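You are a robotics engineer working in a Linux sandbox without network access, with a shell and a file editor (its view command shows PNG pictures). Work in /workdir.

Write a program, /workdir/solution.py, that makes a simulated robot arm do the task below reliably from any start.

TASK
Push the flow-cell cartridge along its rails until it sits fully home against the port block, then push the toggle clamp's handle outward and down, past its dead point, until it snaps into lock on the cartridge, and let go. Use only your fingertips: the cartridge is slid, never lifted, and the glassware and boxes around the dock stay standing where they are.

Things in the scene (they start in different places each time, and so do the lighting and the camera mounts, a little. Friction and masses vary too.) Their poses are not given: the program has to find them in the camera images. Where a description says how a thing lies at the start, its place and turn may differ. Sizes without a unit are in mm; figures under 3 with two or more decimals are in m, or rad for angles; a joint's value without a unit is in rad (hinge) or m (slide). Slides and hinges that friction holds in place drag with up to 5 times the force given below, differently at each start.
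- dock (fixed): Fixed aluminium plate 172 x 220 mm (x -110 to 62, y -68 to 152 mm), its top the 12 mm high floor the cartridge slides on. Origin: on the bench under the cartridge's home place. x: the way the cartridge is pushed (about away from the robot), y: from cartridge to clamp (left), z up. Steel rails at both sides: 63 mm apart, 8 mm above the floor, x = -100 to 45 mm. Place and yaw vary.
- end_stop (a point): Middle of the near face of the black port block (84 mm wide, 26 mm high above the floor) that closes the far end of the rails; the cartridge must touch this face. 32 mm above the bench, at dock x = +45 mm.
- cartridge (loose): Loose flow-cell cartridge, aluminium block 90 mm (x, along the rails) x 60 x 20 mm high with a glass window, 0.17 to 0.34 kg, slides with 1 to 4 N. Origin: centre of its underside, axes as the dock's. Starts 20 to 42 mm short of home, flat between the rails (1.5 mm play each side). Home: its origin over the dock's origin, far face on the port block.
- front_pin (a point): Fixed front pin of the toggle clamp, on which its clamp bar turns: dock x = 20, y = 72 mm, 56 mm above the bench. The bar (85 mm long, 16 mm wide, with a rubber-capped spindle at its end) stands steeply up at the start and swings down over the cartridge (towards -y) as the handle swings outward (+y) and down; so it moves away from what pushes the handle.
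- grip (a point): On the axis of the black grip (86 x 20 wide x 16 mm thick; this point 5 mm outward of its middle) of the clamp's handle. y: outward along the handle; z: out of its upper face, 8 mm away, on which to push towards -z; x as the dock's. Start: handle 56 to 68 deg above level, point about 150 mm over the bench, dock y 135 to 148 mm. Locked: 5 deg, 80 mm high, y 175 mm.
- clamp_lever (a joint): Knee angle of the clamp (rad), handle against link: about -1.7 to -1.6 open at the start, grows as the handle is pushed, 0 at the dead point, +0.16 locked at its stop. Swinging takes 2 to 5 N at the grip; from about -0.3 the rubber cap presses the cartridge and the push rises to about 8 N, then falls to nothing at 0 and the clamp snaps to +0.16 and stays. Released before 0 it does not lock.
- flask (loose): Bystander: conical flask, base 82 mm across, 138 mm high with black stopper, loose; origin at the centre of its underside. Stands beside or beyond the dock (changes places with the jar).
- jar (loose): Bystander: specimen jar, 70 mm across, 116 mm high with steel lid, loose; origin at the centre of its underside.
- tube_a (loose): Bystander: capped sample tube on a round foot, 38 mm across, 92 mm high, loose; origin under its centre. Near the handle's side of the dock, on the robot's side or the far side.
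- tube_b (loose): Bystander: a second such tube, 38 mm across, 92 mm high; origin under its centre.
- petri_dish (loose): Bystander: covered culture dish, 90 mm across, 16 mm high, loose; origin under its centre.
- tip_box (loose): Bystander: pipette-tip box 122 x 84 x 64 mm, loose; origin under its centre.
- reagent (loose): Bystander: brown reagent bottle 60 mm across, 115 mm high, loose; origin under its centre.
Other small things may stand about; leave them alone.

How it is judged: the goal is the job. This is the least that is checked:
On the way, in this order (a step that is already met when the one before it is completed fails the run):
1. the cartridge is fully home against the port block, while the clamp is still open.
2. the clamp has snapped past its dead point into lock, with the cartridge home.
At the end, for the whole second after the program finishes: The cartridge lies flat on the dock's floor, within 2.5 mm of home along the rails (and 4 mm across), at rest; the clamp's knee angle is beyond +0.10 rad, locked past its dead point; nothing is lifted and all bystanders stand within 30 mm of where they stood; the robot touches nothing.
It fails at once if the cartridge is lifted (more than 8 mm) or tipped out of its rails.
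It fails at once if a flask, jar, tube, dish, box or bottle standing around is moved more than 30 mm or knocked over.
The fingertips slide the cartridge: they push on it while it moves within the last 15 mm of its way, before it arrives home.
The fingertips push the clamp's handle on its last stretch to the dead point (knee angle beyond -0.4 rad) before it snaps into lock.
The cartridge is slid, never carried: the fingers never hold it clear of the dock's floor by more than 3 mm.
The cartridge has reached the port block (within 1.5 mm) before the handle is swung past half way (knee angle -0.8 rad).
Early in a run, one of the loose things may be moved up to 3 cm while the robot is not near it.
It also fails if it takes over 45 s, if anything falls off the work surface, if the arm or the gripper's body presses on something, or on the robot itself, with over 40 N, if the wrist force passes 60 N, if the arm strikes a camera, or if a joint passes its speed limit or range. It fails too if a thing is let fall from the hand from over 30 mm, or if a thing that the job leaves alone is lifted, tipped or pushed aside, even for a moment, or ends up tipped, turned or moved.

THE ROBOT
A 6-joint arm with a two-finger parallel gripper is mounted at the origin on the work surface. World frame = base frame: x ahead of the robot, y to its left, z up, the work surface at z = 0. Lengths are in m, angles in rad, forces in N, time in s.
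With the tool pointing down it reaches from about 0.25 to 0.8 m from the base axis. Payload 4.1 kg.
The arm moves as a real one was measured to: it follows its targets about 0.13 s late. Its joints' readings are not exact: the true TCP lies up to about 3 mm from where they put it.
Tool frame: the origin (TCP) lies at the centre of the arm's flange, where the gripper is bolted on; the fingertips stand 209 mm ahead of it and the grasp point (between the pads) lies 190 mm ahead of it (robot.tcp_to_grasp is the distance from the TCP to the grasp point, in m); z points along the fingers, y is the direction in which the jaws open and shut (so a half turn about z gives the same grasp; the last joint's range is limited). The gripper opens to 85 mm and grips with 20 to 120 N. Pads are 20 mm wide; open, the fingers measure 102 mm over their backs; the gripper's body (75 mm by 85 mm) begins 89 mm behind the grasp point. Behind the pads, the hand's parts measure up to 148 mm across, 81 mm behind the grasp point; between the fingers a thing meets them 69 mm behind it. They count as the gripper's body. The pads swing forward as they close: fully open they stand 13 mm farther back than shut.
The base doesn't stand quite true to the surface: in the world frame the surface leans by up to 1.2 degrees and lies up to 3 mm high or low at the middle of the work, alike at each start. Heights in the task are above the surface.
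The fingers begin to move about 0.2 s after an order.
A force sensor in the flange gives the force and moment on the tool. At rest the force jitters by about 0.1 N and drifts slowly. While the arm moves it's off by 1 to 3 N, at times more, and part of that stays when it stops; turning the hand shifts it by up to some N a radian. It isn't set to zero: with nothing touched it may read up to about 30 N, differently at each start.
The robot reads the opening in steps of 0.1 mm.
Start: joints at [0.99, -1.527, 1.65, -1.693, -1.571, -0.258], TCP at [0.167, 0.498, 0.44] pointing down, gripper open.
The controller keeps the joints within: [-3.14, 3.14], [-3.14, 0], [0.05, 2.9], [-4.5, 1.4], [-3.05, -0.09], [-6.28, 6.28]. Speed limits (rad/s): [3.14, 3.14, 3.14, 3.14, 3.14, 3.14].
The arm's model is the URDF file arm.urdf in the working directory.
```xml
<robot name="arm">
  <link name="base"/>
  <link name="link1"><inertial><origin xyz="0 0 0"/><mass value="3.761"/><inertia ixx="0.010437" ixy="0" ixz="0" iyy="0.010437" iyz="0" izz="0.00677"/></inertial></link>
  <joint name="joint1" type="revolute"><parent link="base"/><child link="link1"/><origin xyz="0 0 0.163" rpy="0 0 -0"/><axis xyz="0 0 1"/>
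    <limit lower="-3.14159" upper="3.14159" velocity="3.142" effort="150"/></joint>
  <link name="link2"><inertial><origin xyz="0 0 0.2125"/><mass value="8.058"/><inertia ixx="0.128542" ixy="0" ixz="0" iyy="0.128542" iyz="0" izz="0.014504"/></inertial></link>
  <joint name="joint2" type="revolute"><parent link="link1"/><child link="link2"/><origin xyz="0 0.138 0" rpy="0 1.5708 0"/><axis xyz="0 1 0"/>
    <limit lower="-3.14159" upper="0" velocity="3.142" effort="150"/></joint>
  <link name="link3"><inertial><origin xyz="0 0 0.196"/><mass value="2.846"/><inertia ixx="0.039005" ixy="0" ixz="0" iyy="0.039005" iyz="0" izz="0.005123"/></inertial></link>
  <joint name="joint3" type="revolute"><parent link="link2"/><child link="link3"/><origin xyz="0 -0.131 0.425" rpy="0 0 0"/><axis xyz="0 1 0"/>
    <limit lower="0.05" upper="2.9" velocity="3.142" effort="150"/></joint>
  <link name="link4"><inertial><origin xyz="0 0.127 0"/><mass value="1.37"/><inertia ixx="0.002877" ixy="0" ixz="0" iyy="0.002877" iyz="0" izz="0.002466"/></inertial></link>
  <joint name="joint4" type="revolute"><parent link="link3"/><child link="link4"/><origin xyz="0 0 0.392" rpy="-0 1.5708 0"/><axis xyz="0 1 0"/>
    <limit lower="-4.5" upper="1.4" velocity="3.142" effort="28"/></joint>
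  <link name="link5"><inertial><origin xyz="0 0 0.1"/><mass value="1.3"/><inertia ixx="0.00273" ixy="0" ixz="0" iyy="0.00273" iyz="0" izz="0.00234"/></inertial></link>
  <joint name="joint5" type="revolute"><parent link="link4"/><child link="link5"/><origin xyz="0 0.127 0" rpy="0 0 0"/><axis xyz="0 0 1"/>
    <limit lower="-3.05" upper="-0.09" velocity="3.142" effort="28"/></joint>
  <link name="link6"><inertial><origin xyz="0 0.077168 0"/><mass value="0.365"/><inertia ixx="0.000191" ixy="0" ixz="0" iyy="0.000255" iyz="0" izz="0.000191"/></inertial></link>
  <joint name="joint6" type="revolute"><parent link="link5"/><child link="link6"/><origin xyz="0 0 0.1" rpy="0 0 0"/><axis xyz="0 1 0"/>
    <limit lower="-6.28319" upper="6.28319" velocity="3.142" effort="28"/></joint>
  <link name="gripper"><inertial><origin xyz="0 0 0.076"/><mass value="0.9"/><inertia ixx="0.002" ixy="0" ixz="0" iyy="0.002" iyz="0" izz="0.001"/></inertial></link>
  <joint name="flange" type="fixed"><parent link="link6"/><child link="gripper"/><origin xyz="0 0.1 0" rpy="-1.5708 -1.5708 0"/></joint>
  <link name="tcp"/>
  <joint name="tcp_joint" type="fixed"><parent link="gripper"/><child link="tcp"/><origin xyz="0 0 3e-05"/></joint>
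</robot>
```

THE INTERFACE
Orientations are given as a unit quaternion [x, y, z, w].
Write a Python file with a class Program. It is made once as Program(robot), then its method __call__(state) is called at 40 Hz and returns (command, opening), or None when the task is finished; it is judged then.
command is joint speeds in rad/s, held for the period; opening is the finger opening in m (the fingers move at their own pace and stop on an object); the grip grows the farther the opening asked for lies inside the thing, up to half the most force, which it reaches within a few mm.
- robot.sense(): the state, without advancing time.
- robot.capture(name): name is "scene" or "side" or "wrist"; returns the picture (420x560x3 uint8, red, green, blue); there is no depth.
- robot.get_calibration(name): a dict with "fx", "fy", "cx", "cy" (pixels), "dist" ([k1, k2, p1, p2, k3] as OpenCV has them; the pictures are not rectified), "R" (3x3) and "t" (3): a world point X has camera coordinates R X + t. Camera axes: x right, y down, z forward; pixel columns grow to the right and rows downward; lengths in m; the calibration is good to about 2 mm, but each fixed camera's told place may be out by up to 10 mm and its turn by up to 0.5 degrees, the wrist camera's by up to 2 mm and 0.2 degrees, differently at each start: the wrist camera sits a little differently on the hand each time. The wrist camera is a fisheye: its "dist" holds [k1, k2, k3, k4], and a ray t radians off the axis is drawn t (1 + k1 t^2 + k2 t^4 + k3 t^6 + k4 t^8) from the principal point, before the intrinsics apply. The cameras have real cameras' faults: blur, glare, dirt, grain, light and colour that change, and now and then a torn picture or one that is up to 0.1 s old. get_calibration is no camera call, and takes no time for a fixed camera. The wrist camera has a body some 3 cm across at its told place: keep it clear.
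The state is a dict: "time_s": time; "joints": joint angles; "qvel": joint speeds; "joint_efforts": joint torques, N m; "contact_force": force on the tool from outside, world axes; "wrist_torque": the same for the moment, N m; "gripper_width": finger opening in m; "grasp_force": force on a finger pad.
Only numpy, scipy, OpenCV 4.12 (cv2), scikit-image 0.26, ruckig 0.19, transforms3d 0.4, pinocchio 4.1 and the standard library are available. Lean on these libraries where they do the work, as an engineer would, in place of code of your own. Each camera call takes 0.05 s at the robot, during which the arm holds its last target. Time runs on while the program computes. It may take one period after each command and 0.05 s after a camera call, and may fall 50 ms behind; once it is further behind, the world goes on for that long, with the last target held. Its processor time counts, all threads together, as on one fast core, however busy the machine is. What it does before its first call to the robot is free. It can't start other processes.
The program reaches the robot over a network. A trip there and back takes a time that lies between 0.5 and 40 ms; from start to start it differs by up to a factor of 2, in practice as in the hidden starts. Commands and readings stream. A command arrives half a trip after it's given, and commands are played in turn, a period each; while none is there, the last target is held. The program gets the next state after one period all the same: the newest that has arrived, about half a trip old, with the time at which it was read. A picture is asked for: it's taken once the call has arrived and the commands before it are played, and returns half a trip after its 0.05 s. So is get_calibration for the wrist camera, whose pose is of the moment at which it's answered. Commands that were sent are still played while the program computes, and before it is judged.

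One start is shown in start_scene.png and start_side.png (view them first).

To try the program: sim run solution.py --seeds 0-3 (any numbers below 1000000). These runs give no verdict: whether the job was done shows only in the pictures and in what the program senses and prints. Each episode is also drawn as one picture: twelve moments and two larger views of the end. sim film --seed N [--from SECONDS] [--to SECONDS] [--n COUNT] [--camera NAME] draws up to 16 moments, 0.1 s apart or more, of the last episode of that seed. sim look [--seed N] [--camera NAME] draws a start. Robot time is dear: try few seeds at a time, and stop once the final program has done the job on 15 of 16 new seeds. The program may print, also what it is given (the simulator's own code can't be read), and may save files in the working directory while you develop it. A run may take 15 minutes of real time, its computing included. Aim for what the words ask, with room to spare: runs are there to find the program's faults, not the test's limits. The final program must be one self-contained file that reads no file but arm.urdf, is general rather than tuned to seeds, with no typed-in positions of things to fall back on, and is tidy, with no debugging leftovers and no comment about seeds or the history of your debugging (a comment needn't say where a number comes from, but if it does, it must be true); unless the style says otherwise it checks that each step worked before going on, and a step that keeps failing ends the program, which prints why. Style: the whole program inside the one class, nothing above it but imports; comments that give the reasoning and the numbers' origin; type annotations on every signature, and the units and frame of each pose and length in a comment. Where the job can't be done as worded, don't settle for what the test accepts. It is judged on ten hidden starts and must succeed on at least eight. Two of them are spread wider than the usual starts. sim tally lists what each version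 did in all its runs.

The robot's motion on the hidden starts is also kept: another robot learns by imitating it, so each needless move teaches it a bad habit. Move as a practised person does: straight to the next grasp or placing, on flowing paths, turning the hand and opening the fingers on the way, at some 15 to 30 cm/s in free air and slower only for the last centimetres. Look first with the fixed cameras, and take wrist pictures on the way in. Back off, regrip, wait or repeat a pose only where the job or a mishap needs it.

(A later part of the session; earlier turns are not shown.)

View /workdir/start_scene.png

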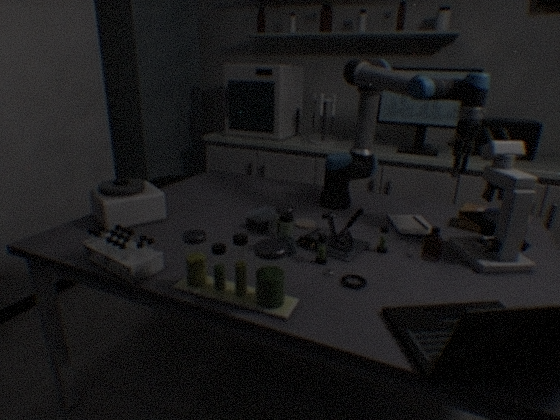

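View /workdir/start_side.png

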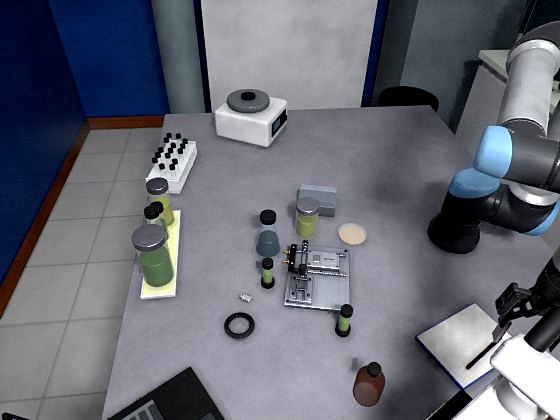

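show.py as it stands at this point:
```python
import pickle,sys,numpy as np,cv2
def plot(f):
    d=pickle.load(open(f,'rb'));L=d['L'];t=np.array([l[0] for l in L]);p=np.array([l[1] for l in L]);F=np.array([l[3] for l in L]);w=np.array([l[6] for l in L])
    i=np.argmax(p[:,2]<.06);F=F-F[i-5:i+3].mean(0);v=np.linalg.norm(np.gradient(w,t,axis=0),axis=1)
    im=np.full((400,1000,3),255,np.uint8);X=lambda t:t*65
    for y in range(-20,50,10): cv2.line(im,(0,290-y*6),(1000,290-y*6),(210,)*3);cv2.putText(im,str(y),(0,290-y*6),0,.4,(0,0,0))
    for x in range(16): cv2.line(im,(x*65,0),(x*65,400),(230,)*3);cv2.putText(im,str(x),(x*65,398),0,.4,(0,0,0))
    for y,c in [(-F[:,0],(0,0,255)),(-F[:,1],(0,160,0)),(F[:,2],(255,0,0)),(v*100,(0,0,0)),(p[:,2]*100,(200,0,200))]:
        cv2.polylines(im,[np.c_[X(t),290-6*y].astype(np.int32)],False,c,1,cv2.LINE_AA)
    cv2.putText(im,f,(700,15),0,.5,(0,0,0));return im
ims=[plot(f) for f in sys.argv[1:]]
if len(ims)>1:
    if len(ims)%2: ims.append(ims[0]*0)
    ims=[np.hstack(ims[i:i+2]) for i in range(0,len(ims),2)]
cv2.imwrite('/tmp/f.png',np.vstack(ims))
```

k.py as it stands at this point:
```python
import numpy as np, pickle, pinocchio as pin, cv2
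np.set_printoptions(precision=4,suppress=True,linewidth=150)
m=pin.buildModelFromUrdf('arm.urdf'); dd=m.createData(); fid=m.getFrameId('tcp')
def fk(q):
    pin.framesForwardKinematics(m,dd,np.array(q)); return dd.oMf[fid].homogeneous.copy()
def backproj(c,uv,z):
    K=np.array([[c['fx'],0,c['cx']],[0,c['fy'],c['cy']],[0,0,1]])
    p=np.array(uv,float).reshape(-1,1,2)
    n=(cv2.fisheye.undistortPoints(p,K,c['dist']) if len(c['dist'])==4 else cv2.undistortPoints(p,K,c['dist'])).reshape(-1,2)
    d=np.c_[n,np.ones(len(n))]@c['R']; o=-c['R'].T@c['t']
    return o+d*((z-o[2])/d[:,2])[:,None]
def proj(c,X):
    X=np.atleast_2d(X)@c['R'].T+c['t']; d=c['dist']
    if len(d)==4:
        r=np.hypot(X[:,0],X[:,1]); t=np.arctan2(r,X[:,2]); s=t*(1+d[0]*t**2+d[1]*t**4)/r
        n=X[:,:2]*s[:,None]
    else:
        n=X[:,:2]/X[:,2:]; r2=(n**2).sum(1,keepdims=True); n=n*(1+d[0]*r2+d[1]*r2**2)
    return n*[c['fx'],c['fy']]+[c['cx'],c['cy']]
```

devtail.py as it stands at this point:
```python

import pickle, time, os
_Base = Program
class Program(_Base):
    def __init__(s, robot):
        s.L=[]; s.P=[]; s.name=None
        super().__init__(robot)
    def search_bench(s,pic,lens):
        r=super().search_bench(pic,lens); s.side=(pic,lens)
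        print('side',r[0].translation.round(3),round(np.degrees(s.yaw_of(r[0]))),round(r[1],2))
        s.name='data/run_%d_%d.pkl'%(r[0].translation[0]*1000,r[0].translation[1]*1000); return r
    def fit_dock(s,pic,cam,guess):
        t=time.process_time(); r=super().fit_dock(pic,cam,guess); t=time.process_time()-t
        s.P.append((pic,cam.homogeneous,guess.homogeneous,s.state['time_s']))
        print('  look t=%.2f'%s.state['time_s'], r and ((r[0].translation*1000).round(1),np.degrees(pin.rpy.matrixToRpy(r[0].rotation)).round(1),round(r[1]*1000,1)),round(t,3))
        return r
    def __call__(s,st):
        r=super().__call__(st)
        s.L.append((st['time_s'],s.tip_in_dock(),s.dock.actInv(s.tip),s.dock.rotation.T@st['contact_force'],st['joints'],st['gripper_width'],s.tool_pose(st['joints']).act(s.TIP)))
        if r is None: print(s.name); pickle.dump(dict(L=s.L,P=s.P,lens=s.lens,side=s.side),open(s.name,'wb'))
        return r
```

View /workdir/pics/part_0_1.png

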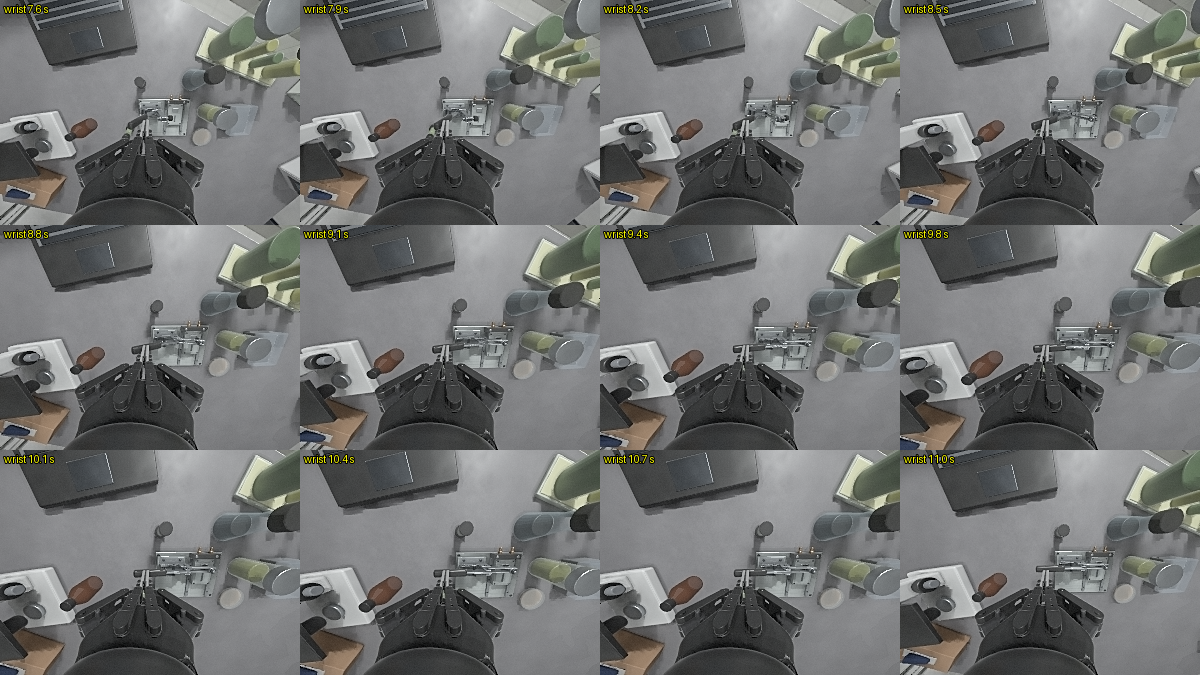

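```bash
cd /workdir; python3 - <<'E'
s=open('devtail.py').read()
s=s.replace("    def __call__(s,st):","""    def job(s):
        yield from super().job()
        for _ in range(20): yield np.zeros(6)
        s.end=(s.robot.capture('wrist'),(s.dock.actInv(s.tool_pose(s.state['joints'])*s.mount)).homogeneous,s.robot.capture('side'),s.dock.homogeneous)
    def __call__(s,st):""").replace("side=s.side)","side=s.side,end=getattr(s,'end',None))")
open('devtail.py','w').write(s)
E
cat solution.py devtail.py > dev.py; mkdir -p old; mv data/run_* old; sim run dev.py --seeds 4,31,25,17 || true; python3 show.py data/run_*
```

View /tmp/f.png

```text
seed 4: ran (13.32 s, 0.33 s of it while the program computed)
  peaks (forces smoothed over 0.04 s; joint_speed as a share of its limit): {'wrist_N': 13.37, 'joint_speed': 0.24}
  printed:
    side [0.652 0.006 0.   ] -15 0.39
      look t=2.99 (array([649. ,  -2.3,  -6. ]), array([  0.2,   0.5, -17.2]), -28.8) 0.299
      look t=3.75 (array([648.6,  -1.8,  -6.1]), array([  0.3,   0.2, -17. ]), -28.7) 0.129
      look t=5.80 (array([648.4,  -2.1,  -6.8]), array([ -0.2,   0.5, -16.9]), -0.2) 0.125
    Cartridge: -0.1 mm short by the joints, 0.2 mm by sight
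    Handle: stop felt, 2.3 mm high
    data/run_652_6.pkl
seed 31: ran (13.84 s, 0.39 s of it while the program computed)
  peaks (forces smoothed over 0.04 s; joint_speed as a share of its limit): {'wrist_N': 15.14, 'joint_speed': 0.3}
  printed:
    side [ 0.532 -0.198  0.   ] 3 0.38
      look t=3.79 (array([ 537.8, -212.1,   -6.7]), array([ 0.2,  0.1, -0.5]), -27.1) 0.07
      look t=4.51 (array([ 537.2, -211.6,   -8. ]), array([ 0.2,  0.5, -0.5]), -27.3) 0.058
      look t=6.38 (array([ 536.9, -211. ,   -5.7]), array([-0.3,  0. , -0.3]), 0.1) 0.039
    Cartridge: 1.0 mm short by the joints, -0.1 mm by sight
    Handle: stop felt, 2.3 mm high
    data/run_532_-198.pkl
seed 25: ran (14.32 s, 0.34 s of it while the program computed)
  peaks (forces smoothed over 0.04 s; joint_speed as a share of its limit): {'wrist_N': 14.11, 'joint_speed': 0.35}
  printed:
    side [ 0.421 -0.156  0.   ] -6 0.39
      look t=3.39 (array([ 434.9, -168.4,   -4.9]), array([ 0.5,  0.1, -4.9]), -41.9) 0.035
      look t=4.08 (array([ 434.3, -168.1,   -4.7]), array([ 0.8,  0.4, -4.8]), -42.0) 0.039
      look t=6.44 (array([ 433.6, -167.6,   -6.7]), array([ 0.3,  0.9, -4.7]), 0.1) 0.057
    Cartridge: -1.0 mm short by the joints, -0.1 mm by sight
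    Handle: stop felt, -2.1 mm high
    data/run_421_-156.pkl
seed 17: ran (14.24 s, 0.42 s of it while the program computed)
  peaks (forces smoothed over 0.04 s; joint_speed as a share of its limit): {'wrist_N': 13.94, 'joint_speed': 0.25}
  printed:
    side [ 0.628 -0.15   0.   ] -6 0.38
      look t=3.71 (array([ 635. , -150. ,   -5.9]), array([ 0.4,  0.1, -5.1]), -37.6) 0.202
      look t=4.47 (array([ 634.1, -149. ,   -6.3]), array([ 0.5,  0.2, -4.9]), -37.5) 0.035
      look t=6.56 (array([ 633.6, -148.3,   -4.6]), array([-0.6,  0.1, -4.8]), 0.0) 0.041
    Cartridge: 1.3 mm short by the joints, -0.0 mm by sight
    Handle: stop felt, 0.3 mm high
    data/run_628_-150.pkl
seed 4 drawn, picture: /workdir/pics/film_7_4.png
seed 17 drawn, picture: /workdir/pics/film_7_17.png
seed 25 drawn, picture: /workdir/pics/film_7_25.png
seed 31 drawn, picture: /workdir/pics/film_7_31.png
4 run
```

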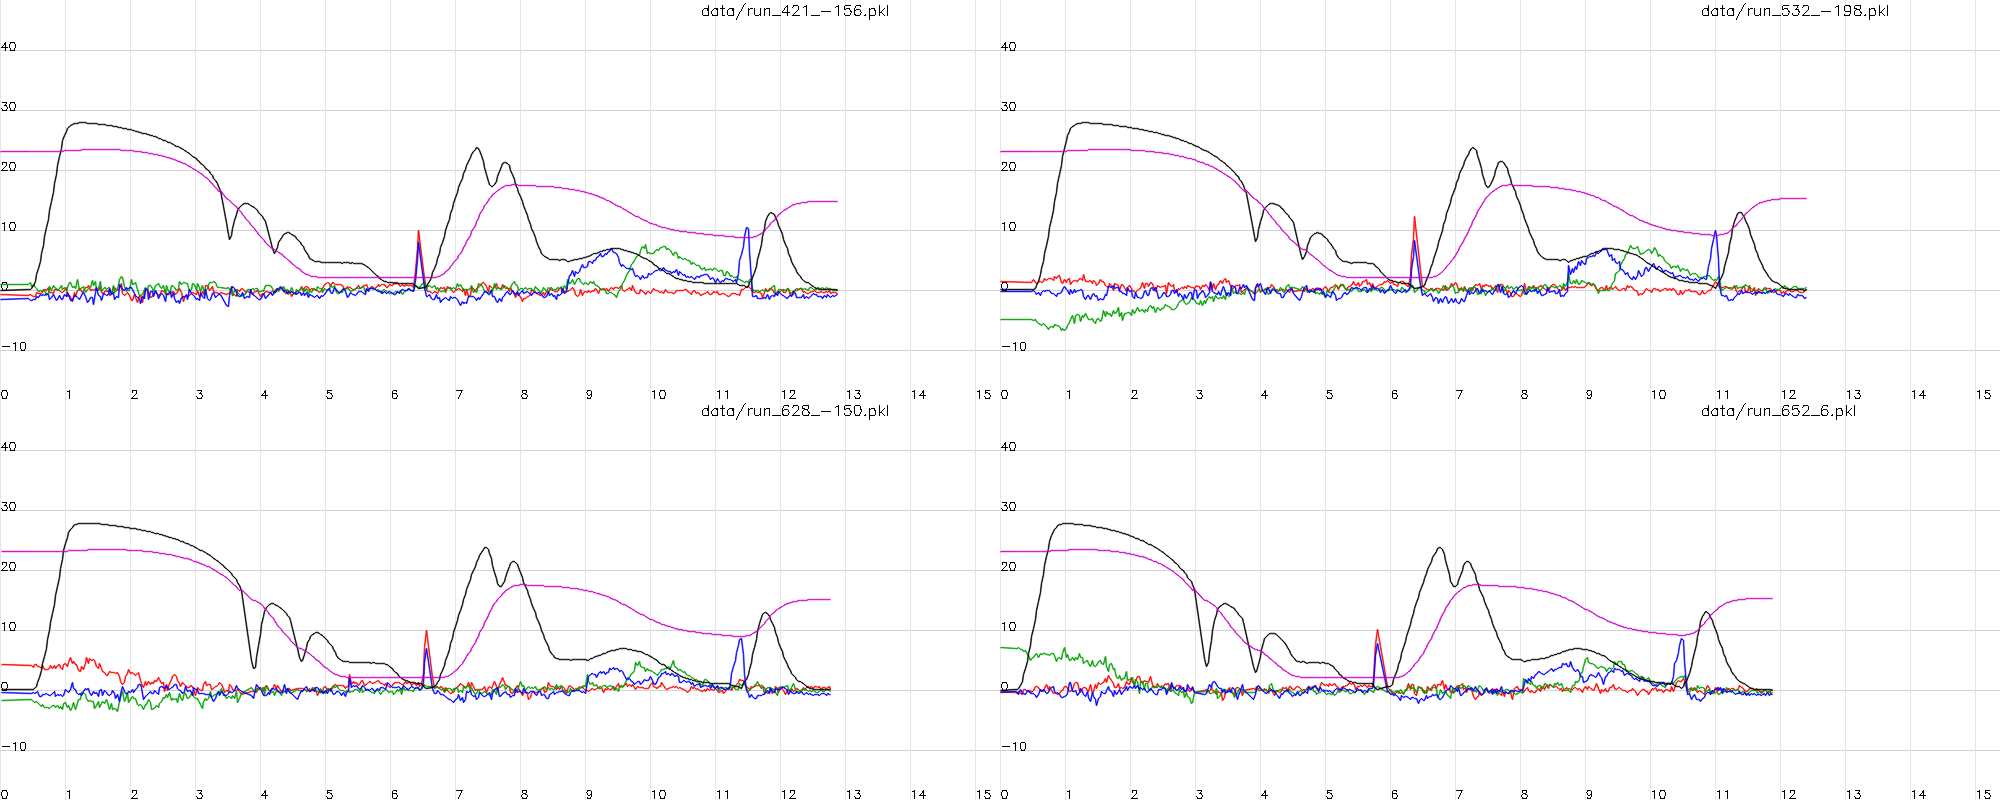

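```bash
cd /workdir; cat > endchk.py <<'E'
from k import *
import sys
rows=[]
for f in sys.argv[1:]:
    d=pickle.load(open(f,'rb'));im,cam,side,dock=d['end'];ci=np.linalg.inv(cam);cal=dict(d['lens'],R=ci[:3,:3],t=ci[:3,3])
    S=4;x0,y0=235,165;b=cv2.resize(im[y0:y0+100,x0:x0+170,::-1],None,fx=S,fy=S,interpolation=cv2.INTER_CUBIC)
    for (th,gy,gz),col in [((5,175,80),(0,255,0)),((16,172,98),(0,0,255))]:
        e=np.array([0,np.cos(np.radians(th)),np.sin(np.radians(th))]);n=np.array([0,-e[2],e[1]])
        pts=[np.array([20+dx,gy,gz])+s*e+h*n for s in(-48,38) for dx in(-8,8) for h in (-6,6)]
        cv2.polylines(b,[cv2.convexHull(((proj(cal,np.array(pts)/1000)-[x0,y0]+.5)*S).astype(np.int32))],True,col,1)
    c=proj(d['side'][1],dock[:3,3])[0].astype(int);cr=lambda a:cv2.resize(a[c[1]-85:c[1]+115,c[0]-90:c[0]+110,::-1],(400,400),interpolation=cv2.INTER_CUBIC)
    rows.append(np.hstack([b,cr(d['side'][0]),cr(side),d['P'][0][0][:400,:,::-1]]))
cv2.imwrite('/tmp/z.png',np.vstack(rows))
E
python3 endchk.py data/run_*
```

View /tmp/z.png

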